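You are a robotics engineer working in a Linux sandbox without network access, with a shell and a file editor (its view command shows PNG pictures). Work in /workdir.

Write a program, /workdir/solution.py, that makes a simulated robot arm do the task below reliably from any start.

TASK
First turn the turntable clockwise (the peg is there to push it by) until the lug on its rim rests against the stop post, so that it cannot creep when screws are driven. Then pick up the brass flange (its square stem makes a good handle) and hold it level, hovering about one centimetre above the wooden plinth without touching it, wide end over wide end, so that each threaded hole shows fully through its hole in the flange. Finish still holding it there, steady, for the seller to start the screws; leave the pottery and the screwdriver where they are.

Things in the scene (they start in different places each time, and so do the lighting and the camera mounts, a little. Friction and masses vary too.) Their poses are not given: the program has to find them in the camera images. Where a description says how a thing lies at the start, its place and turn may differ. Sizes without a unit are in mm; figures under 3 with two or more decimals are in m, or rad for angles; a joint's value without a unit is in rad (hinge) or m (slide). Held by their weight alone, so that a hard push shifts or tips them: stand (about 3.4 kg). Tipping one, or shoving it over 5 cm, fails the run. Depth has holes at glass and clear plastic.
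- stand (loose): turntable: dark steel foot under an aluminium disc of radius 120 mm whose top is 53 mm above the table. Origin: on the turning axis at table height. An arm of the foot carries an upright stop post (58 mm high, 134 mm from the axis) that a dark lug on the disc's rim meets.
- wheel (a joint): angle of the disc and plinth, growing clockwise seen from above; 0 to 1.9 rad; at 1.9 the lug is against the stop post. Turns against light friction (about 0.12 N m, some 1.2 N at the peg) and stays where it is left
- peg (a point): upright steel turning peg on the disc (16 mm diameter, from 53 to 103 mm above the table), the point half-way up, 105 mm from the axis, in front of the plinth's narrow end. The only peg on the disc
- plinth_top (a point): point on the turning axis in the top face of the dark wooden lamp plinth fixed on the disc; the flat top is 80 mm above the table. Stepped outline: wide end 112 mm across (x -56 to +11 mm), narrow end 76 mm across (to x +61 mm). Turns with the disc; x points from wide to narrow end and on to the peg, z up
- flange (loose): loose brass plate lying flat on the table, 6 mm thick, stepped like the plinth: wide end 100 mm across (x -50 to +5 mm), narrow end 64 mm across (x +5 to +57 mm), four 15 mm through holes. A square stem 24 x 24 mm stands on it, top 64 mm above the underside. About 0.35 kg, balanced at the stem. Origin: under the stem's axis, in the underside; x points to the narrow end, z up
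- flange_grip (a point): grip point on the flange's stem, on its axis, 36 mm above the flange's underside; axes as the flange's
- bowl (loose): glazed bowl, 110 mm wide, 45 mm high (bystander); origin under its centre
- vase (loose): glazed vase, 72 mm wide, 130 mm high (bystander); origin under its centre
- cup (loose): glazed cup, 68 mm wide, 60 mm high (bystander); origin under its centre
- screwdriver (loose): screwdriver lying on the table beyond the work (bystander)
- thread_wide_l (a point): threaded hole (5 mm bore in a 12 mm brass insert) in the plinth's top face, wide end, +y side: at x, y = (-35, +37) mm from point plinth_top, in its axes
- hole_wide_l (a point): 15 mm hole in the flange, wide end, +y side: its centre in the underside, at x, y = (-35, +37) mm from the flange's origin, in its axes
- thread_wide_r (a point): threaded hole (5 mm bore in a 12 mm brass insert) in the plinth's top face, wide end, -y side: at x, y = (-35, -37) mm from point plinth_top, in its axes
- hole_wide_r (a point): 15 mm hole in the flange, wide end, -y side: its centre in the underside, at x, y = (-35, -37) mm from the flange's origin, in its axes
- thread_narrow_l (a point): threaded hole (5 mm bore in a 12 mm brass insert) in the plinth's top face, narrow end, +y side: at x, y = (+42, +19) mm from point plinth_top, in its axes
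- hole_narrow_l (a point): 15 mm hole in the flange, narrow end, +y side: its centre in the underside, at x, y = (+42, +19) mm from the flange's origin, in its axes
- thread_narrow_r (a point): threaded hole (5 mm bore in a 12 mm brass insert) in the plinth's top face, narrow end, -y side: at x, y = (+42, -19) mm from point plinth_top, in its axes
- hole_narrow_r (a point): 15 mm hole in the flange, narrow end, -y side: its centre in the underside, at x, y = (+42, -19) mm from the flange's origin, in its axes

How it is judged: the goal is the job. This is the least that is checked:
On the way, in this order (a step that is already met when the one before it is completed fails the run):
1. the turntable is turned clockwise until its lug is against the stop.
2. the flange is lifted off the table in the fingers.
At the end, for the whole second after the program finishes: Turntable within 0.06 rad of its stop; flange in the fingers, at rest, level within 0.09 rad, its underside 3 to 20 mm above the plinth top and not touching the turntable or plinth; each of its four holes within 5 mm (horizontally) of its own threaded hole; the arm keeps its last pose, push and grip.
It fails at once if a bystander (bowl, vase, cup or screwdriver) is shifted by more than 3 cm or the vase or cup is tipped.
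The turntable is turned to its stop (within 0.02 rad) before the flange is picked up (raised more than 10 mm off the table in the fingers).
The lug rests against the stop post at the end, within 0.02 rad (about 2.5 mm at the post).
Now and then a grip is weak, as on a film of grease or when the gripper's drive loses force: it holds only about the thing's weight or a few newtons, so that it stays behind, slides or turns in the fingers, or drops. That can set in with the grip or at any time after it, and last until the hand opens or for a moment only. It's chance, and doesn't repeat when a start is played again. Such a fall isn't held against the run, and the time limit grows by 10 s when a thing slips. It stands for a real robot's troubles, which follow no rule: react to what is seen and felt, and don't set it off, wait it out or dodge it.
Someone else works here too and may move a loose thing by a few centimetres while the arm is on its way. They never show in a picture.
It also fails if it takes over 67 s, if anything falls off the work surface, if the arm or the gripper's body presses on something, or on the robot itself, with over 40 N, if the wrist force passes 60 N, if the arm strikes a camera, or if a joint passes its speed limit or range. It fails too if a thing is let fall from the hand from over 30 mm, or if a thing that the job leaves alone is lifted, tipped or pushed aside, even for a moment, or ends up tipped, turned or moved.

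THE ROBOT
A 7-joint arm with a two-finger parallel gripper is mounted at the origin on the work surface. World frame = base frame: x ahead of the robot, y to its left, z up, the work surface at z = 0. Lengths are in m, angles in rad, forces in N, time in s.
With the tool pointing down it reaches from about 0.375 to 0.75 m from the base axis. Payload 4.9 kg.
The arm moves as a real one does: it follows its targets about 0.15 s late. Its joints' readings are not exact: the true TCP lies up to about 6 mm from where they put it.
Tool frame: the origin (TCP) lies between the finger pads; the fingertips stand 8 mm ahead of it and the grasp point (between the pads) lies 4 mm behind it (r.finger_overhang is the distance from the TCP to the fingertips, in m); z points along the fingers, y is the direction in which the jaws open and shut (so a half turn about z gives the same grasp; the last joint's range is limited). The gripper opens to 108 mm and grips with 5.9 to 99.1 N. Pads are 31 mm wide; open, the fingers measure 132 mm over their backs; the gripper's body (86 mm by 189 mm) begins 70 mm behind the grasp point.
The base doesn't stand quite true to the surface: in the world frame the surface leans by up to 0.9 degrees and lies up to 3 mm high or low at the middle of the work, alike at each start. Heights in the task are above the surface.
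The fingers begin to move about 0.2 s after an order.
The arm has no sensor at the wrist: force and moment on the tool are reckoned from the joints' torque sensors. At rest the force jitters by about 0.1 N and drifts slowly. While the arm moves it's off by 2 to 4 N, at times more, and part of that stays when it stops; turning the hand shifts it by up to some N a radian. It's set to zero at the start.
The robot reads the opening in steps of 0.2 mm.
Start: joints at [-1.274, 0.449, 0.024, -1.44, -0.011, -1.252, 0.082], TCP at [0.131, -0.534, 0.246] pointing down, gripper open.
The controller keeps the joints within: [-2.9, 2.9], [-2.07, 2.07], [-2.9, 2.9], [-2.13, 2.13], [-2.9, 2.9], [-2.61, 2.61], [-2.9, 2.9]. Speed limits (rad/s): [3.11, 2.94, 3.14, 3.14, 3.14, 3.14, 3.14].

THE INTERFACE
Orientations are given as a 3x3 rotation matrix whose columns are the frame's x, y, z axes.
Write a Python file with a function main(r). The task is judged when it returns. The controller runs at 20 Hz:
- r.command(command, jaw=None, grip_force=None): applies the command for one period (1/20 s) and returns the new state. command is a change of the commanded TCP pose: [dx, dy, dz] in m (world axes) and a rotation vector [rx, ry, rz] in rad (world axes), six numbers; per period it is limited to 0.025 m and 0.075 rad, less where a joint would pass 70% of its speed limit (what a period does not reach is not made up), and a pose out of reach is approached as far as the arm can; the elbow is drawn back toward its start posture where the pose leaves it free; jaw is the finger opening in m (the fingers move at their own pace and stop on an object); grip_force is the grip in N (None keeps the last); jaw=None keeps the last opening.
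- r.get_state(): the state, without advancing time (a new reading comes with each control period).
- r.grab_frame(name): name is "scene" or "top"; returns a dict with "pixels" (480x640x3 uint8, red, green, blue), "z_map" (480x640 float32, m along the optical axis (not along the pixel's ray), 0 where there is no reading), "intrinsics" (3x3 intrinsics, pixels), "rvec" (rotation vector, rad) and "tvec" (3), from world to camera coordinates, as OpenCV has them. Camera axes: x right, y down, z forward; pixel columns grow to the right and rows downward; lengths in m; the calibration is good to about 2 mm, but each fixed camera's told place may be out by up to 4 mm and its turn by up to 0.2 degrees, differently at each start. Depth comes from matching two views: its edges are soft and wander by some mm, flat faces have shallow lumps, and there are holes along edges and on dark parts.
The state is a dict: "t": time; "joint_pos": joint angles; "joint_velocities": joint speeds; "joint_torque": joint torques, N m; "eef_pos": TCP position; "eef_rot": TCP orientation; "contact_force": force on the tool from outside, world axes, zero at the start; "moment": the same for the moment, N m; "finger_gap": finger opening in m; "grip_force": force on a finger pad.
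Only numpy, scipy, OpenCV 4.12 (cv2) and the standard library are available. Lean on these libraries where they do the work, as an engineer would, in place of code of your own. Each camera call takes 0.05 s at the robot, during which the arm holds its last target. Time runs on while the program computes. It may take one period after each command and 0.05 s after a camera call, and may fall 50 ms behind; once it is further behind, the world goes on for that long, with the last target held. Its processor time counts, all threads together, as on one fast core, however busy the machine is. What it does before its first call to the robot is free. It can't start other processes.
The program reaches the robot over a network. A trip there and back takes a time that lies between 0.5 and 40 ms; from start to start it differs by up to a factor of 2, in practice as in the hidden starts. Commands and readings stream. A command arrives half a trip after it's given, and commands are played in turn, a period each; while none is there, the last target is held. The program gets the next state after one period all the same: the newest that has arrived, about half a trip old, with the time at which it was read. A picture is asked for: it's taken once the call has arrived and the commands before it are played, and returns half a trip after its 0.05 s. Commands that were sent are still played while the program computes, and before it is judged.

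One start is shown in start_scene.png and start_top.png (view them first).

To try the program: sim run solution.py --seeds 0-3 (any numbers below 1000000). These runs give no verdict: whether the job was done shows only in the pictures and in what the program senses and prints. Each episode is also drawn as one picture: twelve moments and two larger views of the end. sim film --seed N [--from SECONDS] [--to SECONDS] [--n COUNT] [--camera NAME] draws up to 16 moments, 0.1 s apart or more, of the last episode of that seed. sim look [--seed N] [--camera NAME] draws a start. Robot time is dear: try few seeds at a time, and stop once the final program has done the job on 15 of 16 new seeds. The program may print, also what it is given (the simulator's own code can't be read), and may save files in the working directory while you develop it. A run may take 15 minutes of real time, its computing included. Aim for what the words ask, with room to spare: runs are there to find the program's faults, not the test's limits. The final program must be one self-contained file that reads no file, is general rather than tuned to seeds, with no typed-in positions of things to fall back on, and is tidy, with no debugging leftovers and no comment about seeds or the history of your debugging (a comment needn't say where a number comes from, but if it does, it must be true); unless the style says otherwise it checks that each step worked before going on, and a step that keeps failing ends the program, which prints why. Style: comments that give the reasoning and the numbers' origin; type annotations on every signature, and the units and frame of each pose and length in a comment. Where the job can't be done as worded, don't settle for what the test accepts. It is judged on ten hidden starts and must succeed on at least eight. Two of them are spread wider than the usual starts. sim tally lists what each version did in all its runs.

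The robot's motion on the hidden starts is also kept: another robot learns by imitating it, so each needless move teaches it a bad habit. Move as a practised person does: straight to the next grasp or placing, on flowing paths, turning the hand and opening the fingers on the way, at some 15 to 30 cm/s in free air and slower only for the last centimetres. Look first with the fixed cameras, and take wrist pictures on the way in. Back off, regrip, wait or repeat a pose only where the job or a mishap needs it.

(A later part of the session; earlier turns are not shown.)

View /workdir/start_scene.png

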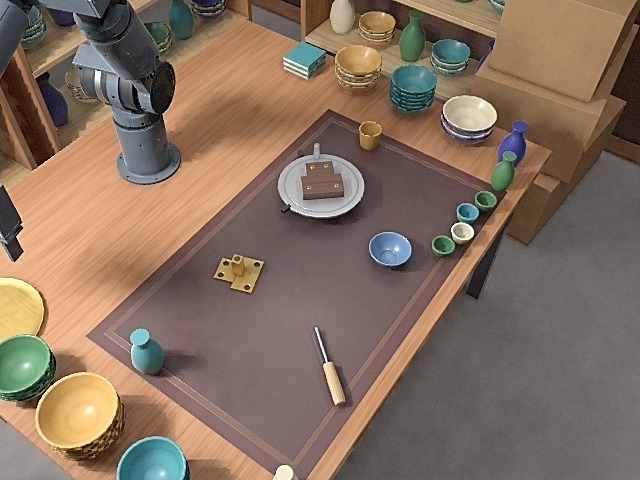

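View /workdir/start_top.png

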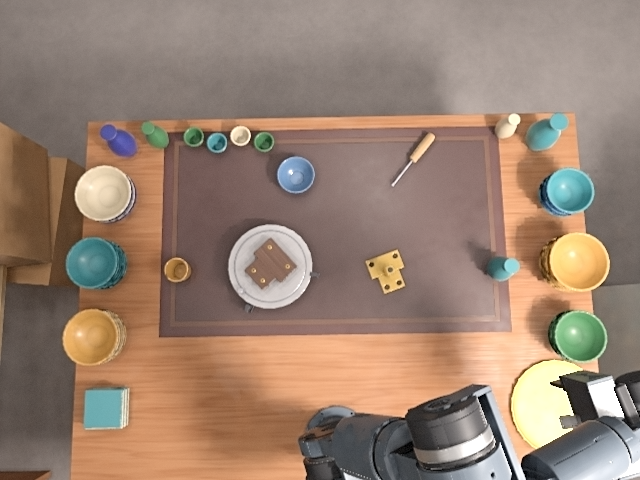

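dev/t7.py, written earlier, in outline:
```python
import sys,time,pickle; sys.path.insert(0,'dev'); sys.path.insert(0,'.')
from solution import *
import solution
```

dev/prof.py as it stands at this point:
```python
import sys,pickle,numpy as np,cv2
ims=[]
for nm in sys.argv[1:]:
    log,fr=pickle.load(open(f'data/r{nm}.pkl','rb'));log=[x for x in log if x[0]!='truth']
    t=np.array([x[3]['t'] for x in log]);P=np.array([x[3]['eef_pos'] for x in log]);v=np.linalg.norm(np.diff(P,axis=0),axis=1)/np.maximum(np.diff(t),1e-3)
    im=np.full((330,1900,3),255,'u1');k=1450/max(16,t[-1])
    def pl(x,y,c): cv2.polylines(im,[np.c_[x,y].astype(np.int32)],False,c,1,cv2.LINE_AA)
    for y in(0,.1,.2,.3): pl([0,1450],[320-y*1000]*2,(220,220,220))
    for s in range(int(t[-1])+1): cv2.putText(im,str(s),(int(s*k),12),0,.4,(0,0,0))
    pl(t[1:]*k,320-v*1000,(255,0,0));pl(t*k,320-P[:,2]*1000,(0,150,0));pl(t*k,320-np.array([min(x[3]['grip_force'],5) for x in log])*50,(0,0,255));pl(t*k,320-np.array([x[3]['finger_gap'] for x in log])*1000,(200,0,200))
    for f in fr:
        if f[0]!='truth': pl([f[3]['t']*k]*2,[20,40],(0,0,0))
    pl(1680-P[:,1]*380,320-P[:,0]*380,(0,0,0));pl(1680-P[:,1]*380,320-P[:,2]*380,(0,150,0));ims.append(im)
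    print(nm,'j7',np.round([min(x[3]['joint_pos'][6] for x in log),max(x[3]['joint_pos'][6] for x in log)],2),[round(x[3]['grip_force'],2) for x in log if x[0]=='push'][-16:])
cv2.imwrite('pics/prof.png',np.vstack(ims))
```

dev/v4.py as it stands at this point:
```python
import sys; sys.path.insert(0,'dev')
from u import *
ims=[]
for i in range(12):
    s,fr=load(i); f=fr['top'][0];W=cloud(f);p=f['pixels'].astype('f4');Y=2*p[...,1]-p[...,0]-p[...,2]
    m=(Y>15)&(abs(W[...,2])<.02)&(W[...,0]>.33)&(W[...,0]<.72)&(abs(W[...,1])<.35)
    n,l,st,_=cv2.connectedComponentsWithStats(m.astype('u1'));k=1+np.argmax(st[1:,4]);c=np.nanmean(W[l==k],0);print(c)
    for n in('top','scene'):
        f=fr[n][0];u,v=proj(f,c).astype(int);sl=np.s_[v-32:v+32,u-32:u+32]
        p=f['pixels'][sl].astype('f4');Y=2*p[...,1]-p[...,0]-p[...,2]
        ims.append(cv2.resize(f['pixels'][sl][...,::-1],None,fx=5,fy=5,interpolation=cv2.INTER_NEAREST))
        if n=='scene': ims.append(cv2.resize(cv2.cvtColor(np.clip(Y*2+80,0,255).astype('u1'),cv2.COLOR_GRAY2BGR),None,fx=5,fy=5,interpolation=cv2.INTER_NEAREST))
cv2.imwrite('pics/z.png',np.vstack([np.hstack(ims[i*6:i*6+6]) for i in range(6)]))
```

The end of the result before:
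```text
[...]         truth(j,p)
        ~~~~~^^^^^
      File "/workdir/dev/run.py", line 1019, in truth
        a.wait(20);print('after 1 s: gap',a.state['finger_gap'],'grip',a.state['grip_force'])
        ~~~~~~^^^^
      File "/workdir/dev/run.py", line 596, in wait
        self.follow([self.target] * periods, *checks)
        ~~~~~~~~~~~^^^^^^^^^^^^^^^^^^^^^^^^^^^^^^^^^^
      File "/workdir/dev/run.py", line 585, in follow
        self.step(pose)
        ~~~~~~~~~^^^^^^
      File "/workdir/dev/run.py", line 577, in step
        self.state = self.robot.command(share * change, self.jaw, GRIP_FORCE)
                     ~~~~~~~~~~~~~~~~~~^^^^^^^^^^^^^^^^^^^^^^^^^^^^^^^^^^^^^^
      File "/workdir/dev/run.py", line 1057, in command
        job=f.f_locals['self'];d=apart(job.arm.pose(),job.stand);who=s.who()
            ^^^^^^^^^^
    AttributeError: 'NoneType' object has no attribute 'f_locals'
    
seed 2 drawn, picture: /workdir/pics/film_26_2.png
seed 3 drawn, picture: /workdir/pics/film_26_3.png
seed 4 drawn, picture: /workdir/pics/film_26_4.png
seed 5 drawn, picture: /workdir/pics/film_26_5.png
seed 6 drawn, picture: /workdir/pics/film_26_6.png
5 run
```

```bash
cd /workdir; sim film --seed 3 --from 9.6 --to 17.1 --n 16; sim film --seed 6 --from 11 --to 22 --n 16; sim film --seed 2 --from 10.4 --to 24 --n 16; python3 dev/prof.py 2 3 4 6
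```

```text
picture: /workdir/pics/part_0_3.png
picture: /workdir/pics/part_1_6.png
picture: /workdir/pics/part_2_2.png
2 j7 [-1.89  0.08] [0.0, 0.0, 0.0, 0.0, 0.0, 0.0, 0.0, 0.0, 0.0, 0.0, 0.0, 0.0, 0.0, 0.0, 0.0, 1.91]
3 j7 [0.08 2.2 ] [0.91, 0.9, 0.88, 0.82, 0.73, 0.67, 0.61, 0.65, 0.55, 0.64, 0.63, 0.62, 0.62, 0.61, 0.61, 1.95]
4 j7 [-1.02  1.65] [0.86, 0.85, 0.85, 0.8, 0.73, 0.66, 0.59, 0.55, 0.53, 0.56, 0.6, 0.62, 0.63, 0.62, 0.62, 1.7]
6 j7 [-1.73  1.29] [0.0, 0.0, 0.0, 0.0, 0.0, 0.0, 0.0, 0.0, 0.0, 0.0, 0.0, 0.0, 0.0, 0.0, 0.0, 1.96]
```

View /workdir/pics/part_0_3.png

```bash
cd /workdir; cat > dev/t11.py <<'E'
from t7 import *
ims=[]
for nm in sys.argv[1:]:
    log,fr=pickle.load(open(f'data/r{nm}.pkl','rb'));C={n:Camera(f) for t,n,f,s in fr[:2]};st=find_stand(View(C['scene'],fr[1][2]),WORK_CENTRE,WORK_HALF).pose
    for tag,n,f,s in fr[2:]:
        v=View(C[n],f);a=find_stand(v,st,.03);b=find_flange(v,np.r_[s['eef_pos'][:2],max(s['eef_pos'][2]-.1,0)])
        if a: a=fit_stand(v,a.pose)
        print(nm,tag,n,'%.1f'%s['t'],s['eef_pos']*1e3,a and np.round(np.r_[a.pose[[0,1,3]]*[1e3,1e3,57.3],a.agree,a.spread*1e3],2).tolist(),b and (b.pose*U,round(float(b.agree),2)))
        if s['t']>9.6 and len(ims)<24:
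            u,w=v.camera.project(np.r_[s['eef_pos'][:2],.06]);ims.append(cv2.resize(cv2.getRectSubPix(f['pixels'][...,::-1].copy(),(150,150),(float(u),float(w))),None,fx=2,fy=2,interpolation=cv2.INTER_CUBIC));cv2.putText(ims[-1],f"{nm} {tag} {s['t']:.1f}",(3,14),0,.5,(0,255,255))
while len(ims)%6: ims.append(ims[0]*0)
cv2.imwrite('pics/z.png',np.vstack([np.hstack(ims[i:i+6]) for i in range(0,len(ims),6)]))
E
python3 dev/t11.py 3 6 2
```

View /workdir/pics/z.png

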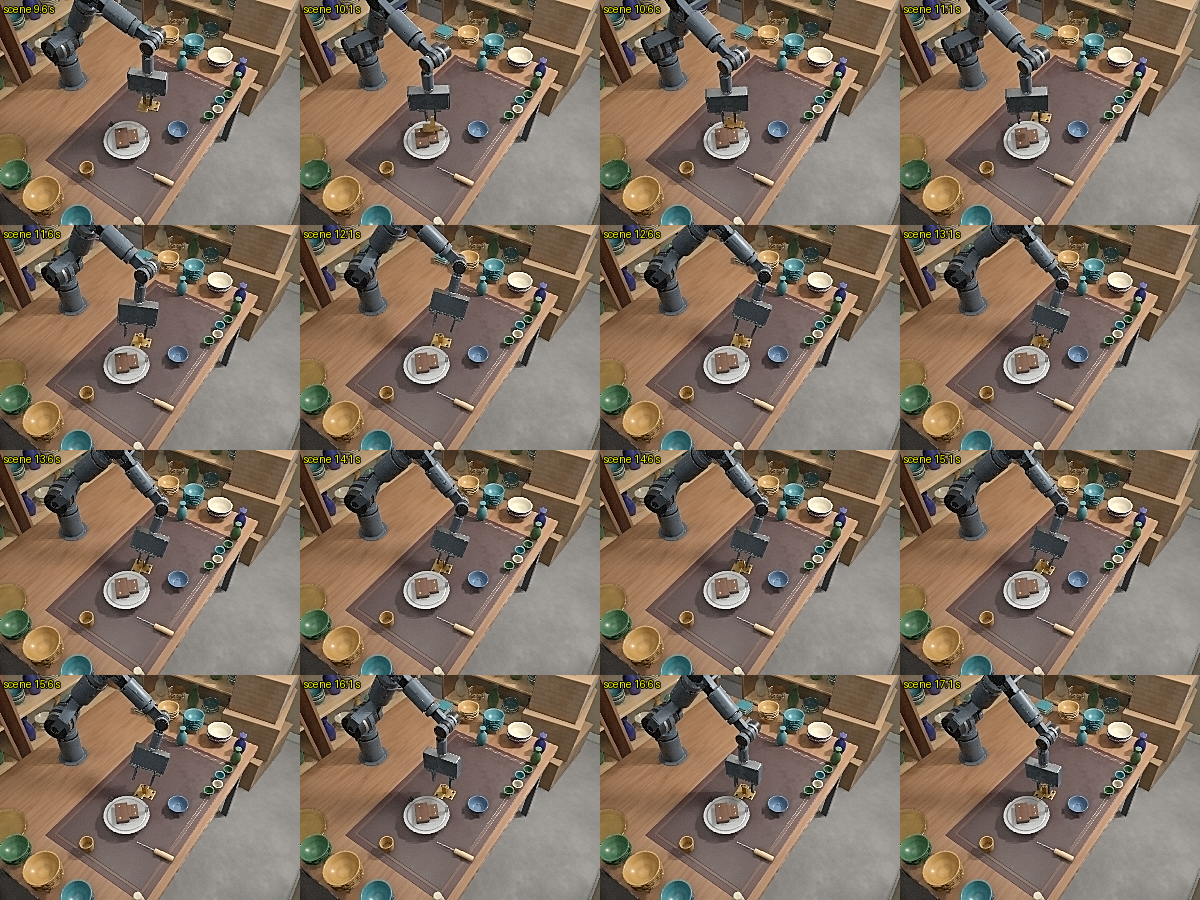

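```text
3 turn_to_stop scene 2.8 [ 532.9 -103.6  145.9] [581.61, -195.29, 113.44, 0.85, 0.28] (array([597.9, 103.2,  -4.2,   8.1,   0. ,   0. ]), 0.98)
3 turn_to_stop scene 5.3 [ 671.  -137.6   86.5] [581.59, -195.75, 43.52, 0.91, 0.3] (array([598.2, 102.9,  -3.5,   8.1,  -0. ,   0. ]), 0.97)
3 pick scene 6.9 [602.6  95.2 123.5] [581.78, -195.96, 43.52, 0.78, 0.32] (array([598.3, 102.5,  -3.1,   8.1,   0. ,   0. ]), 0.98)
3 pick scene 7.7 [599.6  98.7  39.6] [581.8, -195.97, 43.53, 0.78, 0.32] (array([599. , 101.4,  -1.6,   8.1,  -0. ,  -0. ]), 1.0)
3 carry scene 8.8 [600.3  98.9  62.9] [581.82, -195.94, 43.57, 0.8, 0.32] (array([594.8, 102. ,  15.5,   8.4,  -0. ,   0. ]), 0.99)
3 set_down scene 10.1 [ 587.1 -129.6  182.7] [581.78, -196.01, 43.6, 0.81, 0.32] (array([ 580.6, -114.6,  135.5,   34.2,   -0. ,   -0. ]), 0.93)
3 recover scene 10.9 [ 584.8 -155.2  178.2] [581.83, -196.03, 43.66, 0.81, 0.32] (array([535.9, -25.7,  20. ,  24.2, -23.9,   2. ]), 0.91)
3 pick scene 12.0 [541.7  14.5 130. ] [581.78, -196.06, 43.57, 0.8, 0.32] (array([530.9,   1.6,  -2.4,  19.8,  -0. ,   0. ]), 0.99)
3 pick scene 13.0 [535.   15.9  33.9] [581.77, -196.03, 43.57, 0.81, 0.31] (array([530.6,   1.9,  -3. ,  19.9,  -0. ,   0. ]), 0.98)
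3 recover scene 15.0 [533.4  10.5  33.7] [581.77, -196.05, 43.59, 0.79, 0.32] (array([549.7,   3.9,  -2.8,   8.2,  -0. ,   0. ]), 0.99)
3 pick scene 16.0 [551.1   5.8 108.7] [581.78, -196.06, 43.54, 0.77, 0.32] (array([555. ,   8.8,  -1.7,  10. ,  -0. ,   0. ]), 0.99)
3 pick scene 16.8 [557.1  10.6  37.6] [581.81, -196.2, 43.6, 0.77, 0.33] (array([554.2,   9.7,  -3. ,  10.1,   0. ,   0. ]), 1.0)
3 carry scene 17.9 [556.3   6.5  62.9] [581.77, -196.0, 43.51, 0.76, 0.33] (array([550.4,   7.4,  17.3,  10.3,   0. ,   0. ]), 0.99)
3 carry scene 19.2 [ 580.6 -194.1  165.1] [581.36, -195.58, 43.74, 0.81, 0.46] (array([ 574.2, -190.3,  132.2,   41.5,    0. ,   -0. ]), 0.76)
3 align scene 19.9 [ 587.6 -194.1  127.6] [581.76, -196.41, 43.56, 0.69, 0.46] (array([ 580.8, -195.2,   88.4,   43.7,    0. ,   -0. ]), 0.87)
3 align scene 20.0 [ 587.6 -194.   127.6] [581.59, -196.2, 43.72, 0.71, 0.49] (array([ 581.3, -195.8,   89.5,   43.7,    0. ,   -0. ]), 0.87)
6 turn_to_stop scene 4.1 [492.8 257.8 144.5] [526.73, 164.13, 106.45, 0.83, 0.35] (array([ 530.3, -170.8,   -3.7,  130. ,   -0. ,   -0. ]), 0.97)
6 turn_to_stop scene 6.7 [622.9 208.5  86.3] [526.91, 164.16, 34.14, 0.92, 0.34] (array([ 531.2, -171.7,   -2.1,  130. ,   -0. ,   -0. ]), 0.97)
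6 pick scene 8.8 [ 532.8 -169.8  123.2] [526.88, 164.04, 34.03, 0.94, 0.33] (array([ 529.9, -170.2,   -4.4,  130. ,   -0. ,   -0. ]), 0.95)
6 pick scene 9.5 [ 530.9 -173.3   42.3] [527.03, 163.9, 34.15, 0.92, 0.34] (array([ 531.1, -171.5,   -1.5,  129.9,   -0. ,    0. ]), 0.97)
6 carry scene 10.6 [ 531.5 -173.9   66. ] [526.95, 163.95, 34.1, 0.92, 0.33] (array([ 530.2, -171.1,   16.2,  129.9,   -0. ,    0. ]), 0.99)
6 set_down scene 11.6 [530.3 -54.5 181.7] [526.79, 164.12, 34.08, 0.95, 0.33] (array([531.9, -69.4, 130.2,  98.8,  -0. ,  -0. ]), 0.94)
6 recover scene 12.4 [529.3 -36.2 182.8] [526.75, 164.23, 34.12, 0.96, 0.33] (array([512.3, -58.6,  -1.9,  92.5,   0. ,   0. ]), 0.99)
6 pick scene 13.0 [514.6 -58.4 122.3] [526.79, 164.15, 34.06, 0.96, 0.33] (array([512.2, -58.5,  -2. ,  92.4,   0. ,   0. ]), 0.99)
6 pick scene 13.8 [512.1 -61.   41.8] [526.79, 164.18, 34.08, 0.95, 0.33] (array([511.7, -57.7,  -3.1,  92.4,   0. ,   0. ]), 0.99)
6 carry scene 14.9 [512.9 -61.   65.5] [526.79, 164.11, 34.07, 0.95, 0.33] (array([512. , -62.3,  16.8,  92.8,   0. ,   0. ]), 0.97)
6 carry scene 16.4 [526.  158.5 165.3] [526.82, 163.72, 35.13, 0.8, 0.6] (array([523.1, 149.7, 130.6,  37.7,   0. ,   0. ]), 0.57)
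6 set_down scene 16.4 [526.2 161.3 161.1] [526.84, 163.51, 35.34, 0.77, 0.69] (array([525.1, 153.1, 122.8,  36. ,   0. ,   0. ]), 0.59)
6 recover scene 17.6 [526.3 162.3 123.3] [526.51, 164.54, 34.37, 0.81, 0.45] (array([527.1, 152.4,  79.7,  34.6,   0. ,   0. ]), 0.79)
6 turn_to_stop scene 19.6 [613.1 223.1 151.1] [526.67, 164.36, 34.17, 0.77, 0.39] (array([526.6, 153.3,  78.8,  34.5,   0. ,   0. ]), 0.71)
6 turn_to_stop scene 20.9 [623.3 208.1  86.5] [526.73, 164.45, 34.02, 0.76, 0.39] (array([525.6, 155. ,  76.6,  34.3,   0. ,   0. ]), 0.68)
6 pick scene 22.7 [530.8 153.1 196.9] [526.71, 164.36, 33.92, 0.77, 0.38] (array([526.2, 153.5,  78.2,  34.3,   0. ,   0. ]), 0.69)
6 pick scene 23.5 [526.  150.6 120.8] [526.45, 164.73, 34.02, 0.76, 0.45] (array([526.5, 152.9,  78.9,  34.3,   0. ,   0. ]), 0.73)
6 carry scene 24.6 [526.7 150.7 144. ] [526.29, 164.81, 34.03, 0.97, 0.55] (array([521.6, 150.2,  97.3,  34.7,   0. ,   0. ]), 0.7)
6 carry scene 24.6 [527.4 150.8 150.7] [526.29, 164.9, 34.02, 0.97, 0.54] (array([523. , 149.4, 107.2,  34.6,  -0. ,   0. ]), 0.57)
6 align scene 25.3 [529.9 165.8 128.1] [526.08, 164.98, 34.07, 0.92, 0.46] (array([525.4, 165.4,  88. ,  34.1,   0. ,   0. ]), 0.79)
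6 align scene 25.4 [530.3 166.  128.5] [526.24, 164.83, 33.88, 0.92, 0.45] (array([526.5, 165.1,  89.3,  34.1,   0. ,   0. ]), 0.81)
2 turn_to_stop scene 4.0 [529.1 251.3 148.1] [497.66, 158.05, 71.3, 0.92, 0.31] (array([582.9, -54.7,  -1.7,  17.1,   0. ,  -0. ]), 0.98)
2 turn_to_stop scene 6.1 [604.1 179.9  90.1] [497.78, 158.28, 20.65, 0.92, 0.36] (array([582.5, -54. ,  -2.4,  17.1,   0. ,   0. ]), 1.0)
2 pick scene 7.9 [587.3 -52.6 126.8] None (array([599.5, -63.4,  -2.1,  17.1,   0. ,  -0. ]), 0.99)
2 pick scene 8.8 [602.1 -65.9  45. ] [498.19, 157.14, 23.15, 0.76, 0.8] (array([599.5, -63.5,  -1.9,  17.2,   0. ,  -0. ]), 0.99)
2 carry scene 9.8 [602.6 -66.   66.6] [498.37, 156.77, 23.17, 0.75, 0.79] (array([598.4, -63.6,  16.1,  17.3,   0. ,  -0. ]), 1.0)
2 set_down scene 10.6 [567.7  12.6 184.1] [496.66, 157.08, 118.49, 0.85, 1.08] (array([573. ,  -1.7, 137.9,  17.7,   0. ,  -0. ]), 0.77)
2 recover scene 12.5 [602.5 -66.   44.9] [498.35, 156.99, 23.35, 0.75, 0.84] (array([599.7, -64.2,  -2.4,  17.5,   0. ,   0. ]), 1.0)
2 turn_to_stop scene 14.3 [598.8 192.1 150.7] [497.79, 158.28, 20.67, 0.87, 0.36] (array([599.7, -64. ,  -2.6,  17.3,   0. ,   0. ]), 0.99)
2 turn_to_stop scene 15.5 [604.1 179.8  89.8] [497.61, 158.43, 20.88, 0.89, 0.37] (array([599.7, -64.1,  -2.5,  17.2,   0. ,  -0. ]), 0.99)
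2 pick scene 17.3 [604.1 -63.1 127.8] [497.21, 156.18, 21.09, 1.0, 1.13] (array([600.4, -64.7,  -1.3,  17.2,   0. ,  -0. ]), 0.98)
2 pick scene 18.1 [602.5 -66.8  44.2] [498.29, 156.68, 23.36, 0.78, 0.83] (array([600.3, -64.9,  -1.3,  17.4,   0. ,  -0. ]), 1.0)
2 carry scene 19.2 [603.1 -67.   67.6] [498.21, 156.62, 23.16, 0.76, 0.81] (array([598.6, -64.3,  -2.4,  17.5,   0. ,   0. ]), 0.99)
2 set_down scene 19.3 [603.9 -67.1  74.4] [498.1, 156.59, 23.01, 0.75, 0.8] (array([598.9, -63.9,  -3. ,  17.6,   0. ,  -0. ]), 0.99)
2 recover scene 20.1 [604.7 -66.9  76.7] [498.13, 156.56, 23.13, 0.77, 0.79] (array([572.7, -73.7,  -1. ,  17.5,  -0. ,   0. ]), 1.0)
2 turn_to_stop scene 21.8 [598.6 191.3 150.4] [497.77, 158.2, 20.51, 0.86, 0.36] (array([558. , -77. ,  -2.5,  17.6,   0. ,   0. ]), 1.0)
2 turn_to_stop scene 23.0 [604.3 179.5  90. ] [497.58, 158.31, 20.52, 0.87, 0.38] (array([558.8, -77.9,  -0.8,  17.6,  -0. ,  -0. ]), 1.0)
2 pick scene 24.8 [563.3 -76.2 127. ] [497.27, 156.9, 20.76, 0.77, 0.6] (array([559.1, -78. ,  -0.6,  17.7,  -0. ,  -0. ]), 1.0)
2 pick scene 25.6 [561.  -79.7  44.8] [497.45, 157.62, 20.63, 0.83, 0.42] (array([558.4, -77.7,  -1.7,  17.8,  -0. ,   0. ]), 1.0)
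2 carry scene 26.6 [561.6 -79.9  66.8] [497.49, 157.56, 20.67, 0.82, 0.43] (array([557.9, -78.6,  17.4,  18.1,   0. ,   0. ]), 1.0)
2 carry scene 28.1 [501.2 153.9 169.8] [497.87, 158.14, 20.5, 0.85, 0.51] (array([501.9, 148.3, 131.9,  20.5,   0. ,   0. ]), 0.81)
2 align scene 28.8 [498.3 157.9 131.8] [496.37, 158.35, 21.28, 0.68, 0.5] (array([498.9, 157.6,  89.8,  19.9,   0.8,  -1.4]), 0.89)
2 align scene 28.9 [498.3 158.  132. ] [496.24, 158.32, 21.31, 0.65, 0.51] (array([497.6, 159. ,  88.4,  20.7,   0. ,  -0. ]), 0.88)
```

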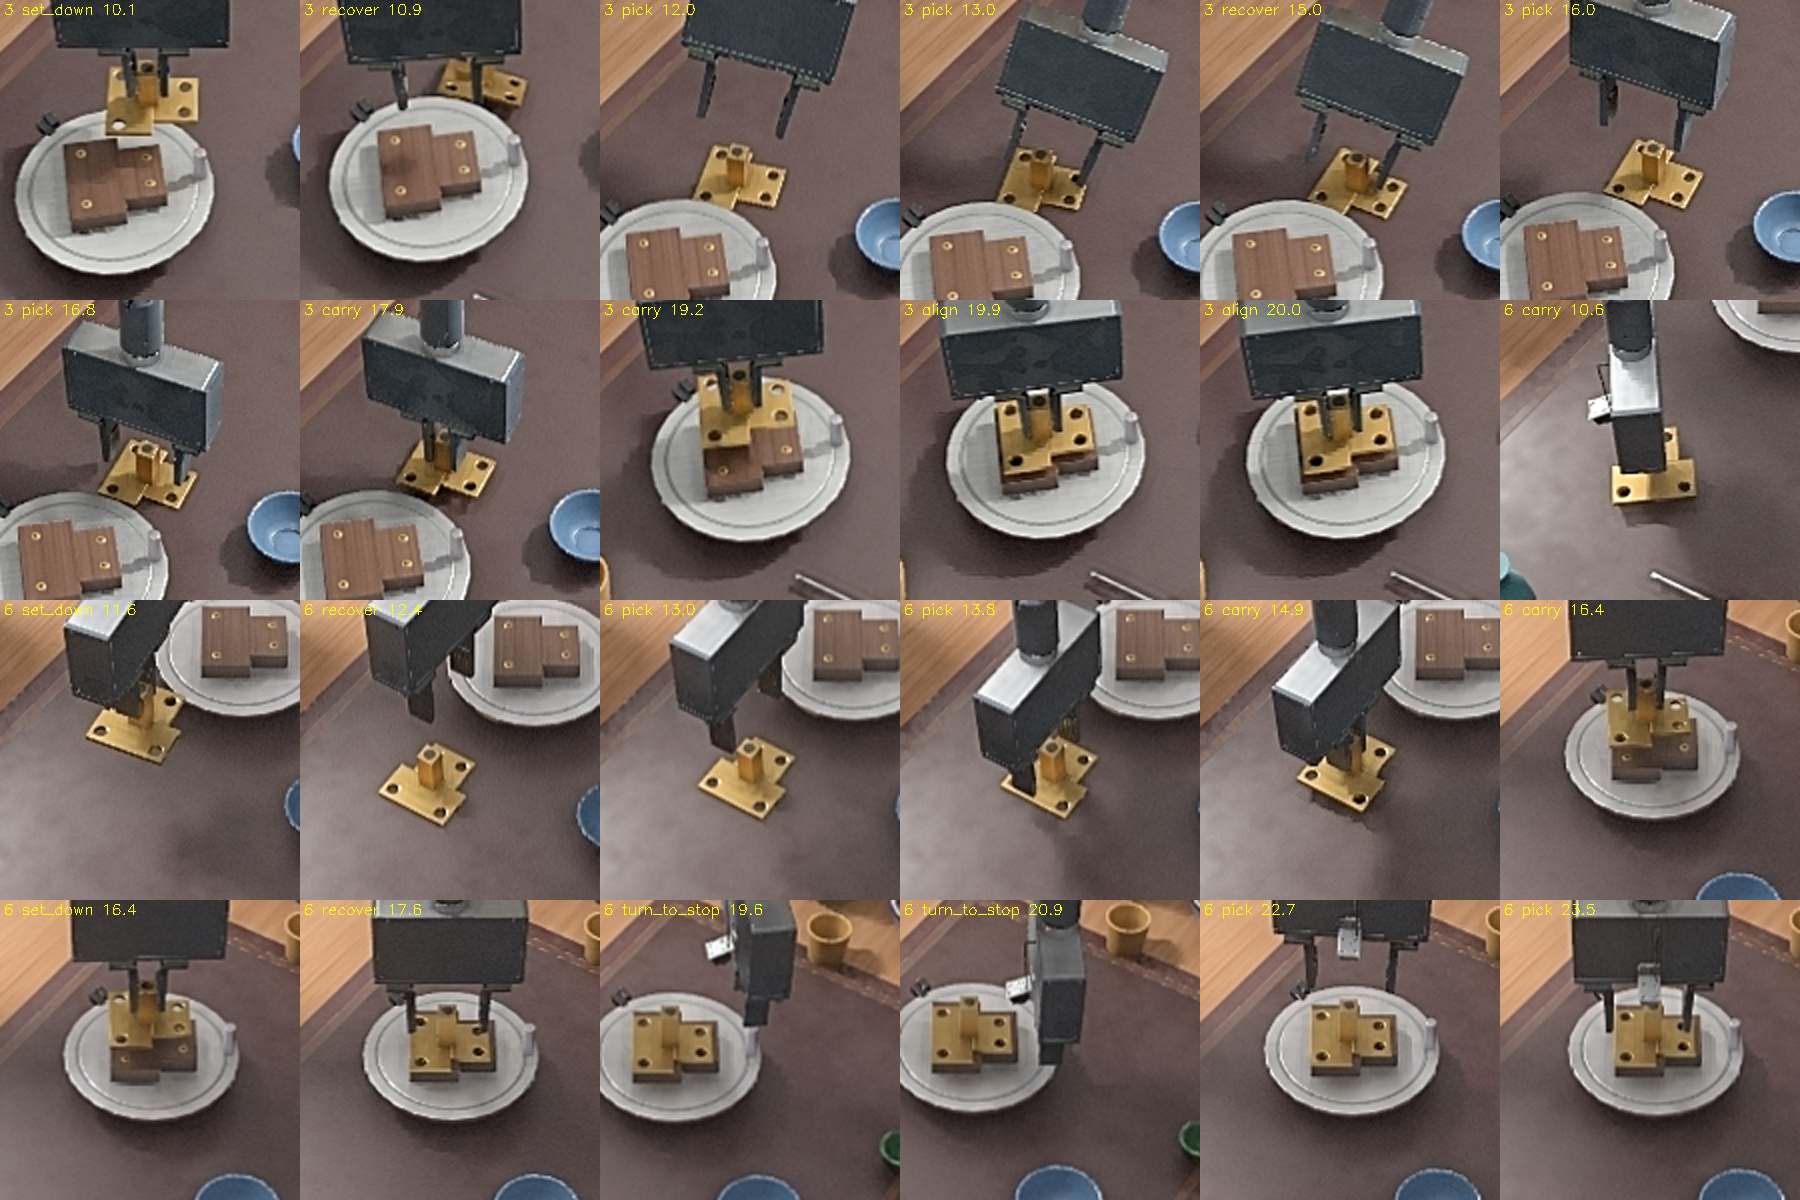

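```bash
cd /workdir; cat > dev/lg.py <<'E'
import sys,pickle,numpy as np
np.set_printoptions(precision=1,suppress=True,linewidth=200)
log,fr=pickle.load(open(f'data/r{sys.argv[1]}.pkl','rb'))
for w,c,j,s in log:
    if float(sys.argv[2])<s['t']<float(sys.argv[3]): print(w,'%.2f'%s['t'],c[:3]*1e3,j,s['eef_pos']*1e3,s['contact_force'],'gap %.1f f %.1f'%(s['finger_gap']*1e3,s['grip_force']))
E
python3 dev/lg.py 2 18.5 20.7; echo; python3 dev/lg.py 4 16.2 17.6; sim film --seed 2 --from 19 --to 20.9 --n 12
```

```text
pick 18.51 [0. 0. 0.] 0.0 [602.9 -67.   41.9] [-1.8  1.4  1.5] gap 41.9 f 0.0
pick 18.56 [0. 0. 0.] 0.0 [603.  -67.   41.8] [-2.   1.4  1.3] gap 35.3 f 0.0
pick 18.61 [0. 0. 0.] 0.0 [603.  -66.9  41.7] [-2.2  1.6  0.9] gap 28.6 f 0.0
pick 18.66 [0. 0. 0.] 0.0 [603.1 -66.9  41.6] [-2.2  0.9  2.7] gap 23.9 f 25.0
pick 18.71 [0. 0. 0.] 0.0 [603.1 -66.9  41.6] [-2.4  0.7  4.5] gap 23.9 f 25.0
carry 18.76 [0.  0.  0.8] 0.0 [603.1 -66.9  41.6] [-2.9  0.8  4.2] gap 23.9 f 25.0
carry 18.81 [0.  0.  2.3] 0.0 [603.1 -66.9  41.6] [-2.   0.5  2.2] gap 23.9 f 25.0
carry 18.86 [0.  0.  3.9] 0.0 [603.1 -66.9  41.7] [-0.9  0.7 -1.2] gap 23.9 f 25.0
carry 18.91 [0.  0.  5.3] 0.0 [602.8 -66.8  42.2] [-1.3  1.3 -3. ] gap 23.9 f 25.0
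carry 18.96 [0.  0.  5.7] 0.0 [602.3 -66.7  43.7] [-2.3  1.8 -3.3] gap 23.9 f 25.0
carry 19.01 [0.  0.  5.7] 0.0 [602.  -66.7  46.9] [-3.6 -0.3 -5.3] gap 23.9 f 25.0
carry 19.06 [0.  0.  5.7] 0.0 [602.1 -66.7  51.6] [-2.2  0.1 -4.5] gap 23.9 f 25.0
carry 19.11 [0.  0.  5.7] 0.0 [602.4 -66.8  57.4] [-2.3 -0.4 -3.4] gap 23.9 f 25.0
set_down 19.32 [ 0.   0.  -1.4] 0.0 [604.2 -67.3  76.9] [-2.1  0.4 -1. ] gap 12.5 f 0.0
recover 19.37 [0. 0. 0.] 0.09 [604.4 -67.2  77.5] [-1.2 -0.9 -1.6] gap 4.3 f 0.0
recover 19.42 [0. 0. 0.] 0.09 [604.2 -67.   77.3] [-1.  -1.4 -2. ] gap 1.5 f 0.0
recover 19.47 [0. 0. 0.] 0.09 [603.9 -66.9  76.7] [ 0.3  0.9 -1.6] gap 0.4 f 0.0
recover 19.52 [0. 0. 0.] 0.09 [603.8 -66.9  76.6] [-1.9  2.2 11.9] gap 0.4 f 6.7
recover 19.57 [0. 0. 0.] 0.09 [604.  -66.9  76.6] [0.2 2.3 7.4] gap 1.3 f 4.6
recover 19.62 [0. 0. 0.] 0.09 [604.4 -66.8  76.6] [-0.3  1.3  8.3] gap 5.8 f 4.1
recover 19.67 [0. 0. 0.] 0.09 [604.5 -66.8  76.6] [0.3 1.  8.4] gap 11.6 f 4.4
recover 19.72 [0. 0. 0.] 0.09 [604.6 -66.8  76.6] [0.6 0.8 8.6] gap 17.8 f 4.5
recover 19.77 [0. 0. 0.] 0.09 [604.6 -66.8  76.7] [1.  1.2 8.7] gap 24.5 f 4.5
recover 19.82 [0. 0. 0.] 0.09 [604.6 -66.8  76.7] [0.7 1.  8.6] gap 31.0 f 4.6
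recover 19.87 [0. 0. 0.] 0.09 [604.6 -66.8  76.7] [0.5 1.2 8.6] gap 37.6 f 4.6
recover 19.92 [0. 0. 0.] 0.09 [604.6 -66.8  76.7] [0.9 1.2 8.6] gap 44.3 f 4.7
recover 19.97 [0. 0. 0.] 0.09 [604.6 -66.8  76.7] [1.1 1.7 8.4] gap 50.7 f 4.8
recover 20.02 [0. 0. 0.] 0.09 [604.7 -66.8  76.7] [1.1 1.4 8.6] gap 57.4 f 4.9
turn_to_stop 20.14 [0.  0.  0.9] 0.056 [604.7 -66.9  76.7] [0.9 1.2 8.8] gap 74.0 f 5.1
turn_to_stop 20.19 [0.  0.  2.7] 0.056 [604.7 -66.9  76.8] [0.4 1.  7.1] gap 80.4 f 4.4
turn_to_stop 20.24 [0.  0.  4.4] 0.056 [604.4 -66.8  76.8] [-0.2  0.4  1.1] gap 86.2 f 1.4
turn_to_stop 20.29 [0.  0.  6.2] 0.056 [603.1 -66.7  76.9] [-2.4 -1.  -1.4] gap 88.8 f 0.0
turn_to_stop 20.34 [-0.   0.2  8. ] 0.056 [602.  -66.8  78.3] [-1.4 -0.4 -2.8] gap 88.6 f 0.0
turn_to_stop 20.39 [-0.   1.3  9.7] 0.056 [601.7 -66.8  81.8] [-1.8  0.1 -2.3] gap 84.5 f 0.0
turn_to_stop 20.44 [-0.1  3.4 11. ] 0.056 [601.8 -66.8  87.7] [-0.8 -0.  -1.5] gap 78.7 f 0.0
turn_to_stop 20.49 [-0.1  6.3 11.2] 0.056 [602.1 -66.3  95.6] [-0.9  0.6 -2.7] gap 72.5 f 0.0
turn_to_stop 20.54 [-0.1  8.7  9.4] 0.056 [602.4 -64.9 105.1] [-2.2 -1.7 -2.2] gap 66.0 f 0.0
turn_to_stop 20.59 [-0.2 10.3  7.6] 0.056 [602.7 -61.8 115.5] [-1.8 -1.2  0.7] gap 60.0 f 0.0
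turn_to_stop 20.64 [-0.2 11.1  5.8] 0.056 [603.  -56.6 126. ] [-1.4 -1.8 -1.1] gap 57.4 f 0.0
turn_to_stop 20.69 [-0.2 11.4  4.4] 0.056 [603.2 -49.1 135.6] [-1.4 -2.5 -1.6] gap 56.5 f 0.0

pick 16.25 [0. 0. 0.] 0.0 [561.8 192.4 118.4] [-1.5 -0.1 -0.9] gap 74.6 f 0.0
pick 16.30 [0. 0. 0.] 0.0 [561.9 192.3 118.2] [-0.9 -0.9 -0.9] gap 68.2 f 0.0
pick 16.35 [0. 0. 0.] 0.0 [561.9 192.3 118. ] [-0.6 -1.  -0.1] gap 61.7 f 0.0
pick 16.40 [0. 0. 0.] 0.0 [561.8 192.4 117.9] [-0.2 -0.7  0.6] gap 55.0 f 0.0
pick 16.45 [0. 0. 0.] 0.0 [561.8 192.5 117.9] [-0.1 -0.3  0.7] gap 48.4 f 0.0
pick 16.50 [0. 0. 0.] 0.0 [561.8 192.5 118. ] [0.3 0.1 1.1] gap 41.9 f 0.0
pick 16.55 [0. 0. 0.] 0.0 [561.9 192.5 118.1] [-0.3  0.1  0.6] gap 35.3 f 2.1
pick 16.60 [0. 0. 0.] 0.0 [562.1 192.6 118.2] [3.1 1.6 0.1] gap 28.6 f 0.1
pick 16.65 [0. 0. 0.] 0.0 [562.  192.6 118.3] [ 1.5  0.9 -0.8] gap 23.9 f 25.0
pick 16.70 [0. 0. 0.] 0.0 [562.  192.5 118.3] [2.5 0.7 0.3] gap 23.9 f 25.0
carry 16.75 [0.  0.  0.8] 0.0 [561.9 192.5 118.3] [2.5 0.7 0.2] gap 23.9 f 25.0
carry 16.80 [0.  0.  2.3] 0.0 [561.9 192.5 118.3] [ 2.7  0.6 -0.5] gap 23.9 f 25.0
carry 16.85 [0.  0.  3.9] 0.0 [561.9 192.5 118.3] [ 1.9  0.2 -1.6] gap 23.9 f 15.5
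carry 16.90 [0.  0.  5.3] 0.0 [561.7 192.4 118.8] [ 1.5  0.3 -1.5] gap 23.9 f 10.3
set_down 17.05 [ 0.   0.8 -0.5] 0.0 [561.2 192.2 126.7] [ 0.6  2.1 -1.4] gap 23.9 f 9.7
set_down 17.10 [ 0.1  2.3 -1.5] 0.0 [561.7 192.4 129.2] [ 1.2  0.3 -0.5] gap 23.9 f 9.7
set_down 17.15 [ 0.1  3.9 -2.5] 0.0 [562.  192.5 130.4] [ 0.1 -0.5 -0.7] gap 23.9 f 9.7
set_down 17.20 [ 0.1  3.9 -2.5] 0.0 [562.2 192.9 130.5] [ 1.1 -2.1  0.9] gap 23.9 f 9.7
set_down 17.25 [ 0.1  2.3 -1.5] 0.0 [562.2 194.1 129.9] [ 1.1 -2.4  0. ] gap 23.9 f 9.7
set_down 17.30 [ 0.   0.8 -0.5] 0.0 [562.4 196.7 128.3] [ 0.1 -0.2  1.9] gap 23.9 f 9.7
recover 17.35 [0. 0. 0.] 0.09 [562.4 200.2 126.1] [1.4 0.8 0.8] gap 23.9 f 9.7
recover 17.40 [0. 0. 0.] 0.09 [562.2 203.3 123.8] [ 3.5 -0.9  0.4] gap 23.9 f 9.7
recover 17.45 [0. 0. 0.] 0.09 [561.8 205.3 122.1] [2.5 0.9 1.4] gap 23.9 f 9.7
recover 17.50 [0. 0. 0.] 0.09 [561.7 206.2 121.3] [3.1 0.8 1. ] gap 23.9 f 9.7
recover 17.55 [0. 0. 0.] 0.09 [561.8 206.6 121.2] [3.  1.2 0.4] gap 24.1 f 0.0
picture: /workdir/pics/part_3_2.png
```

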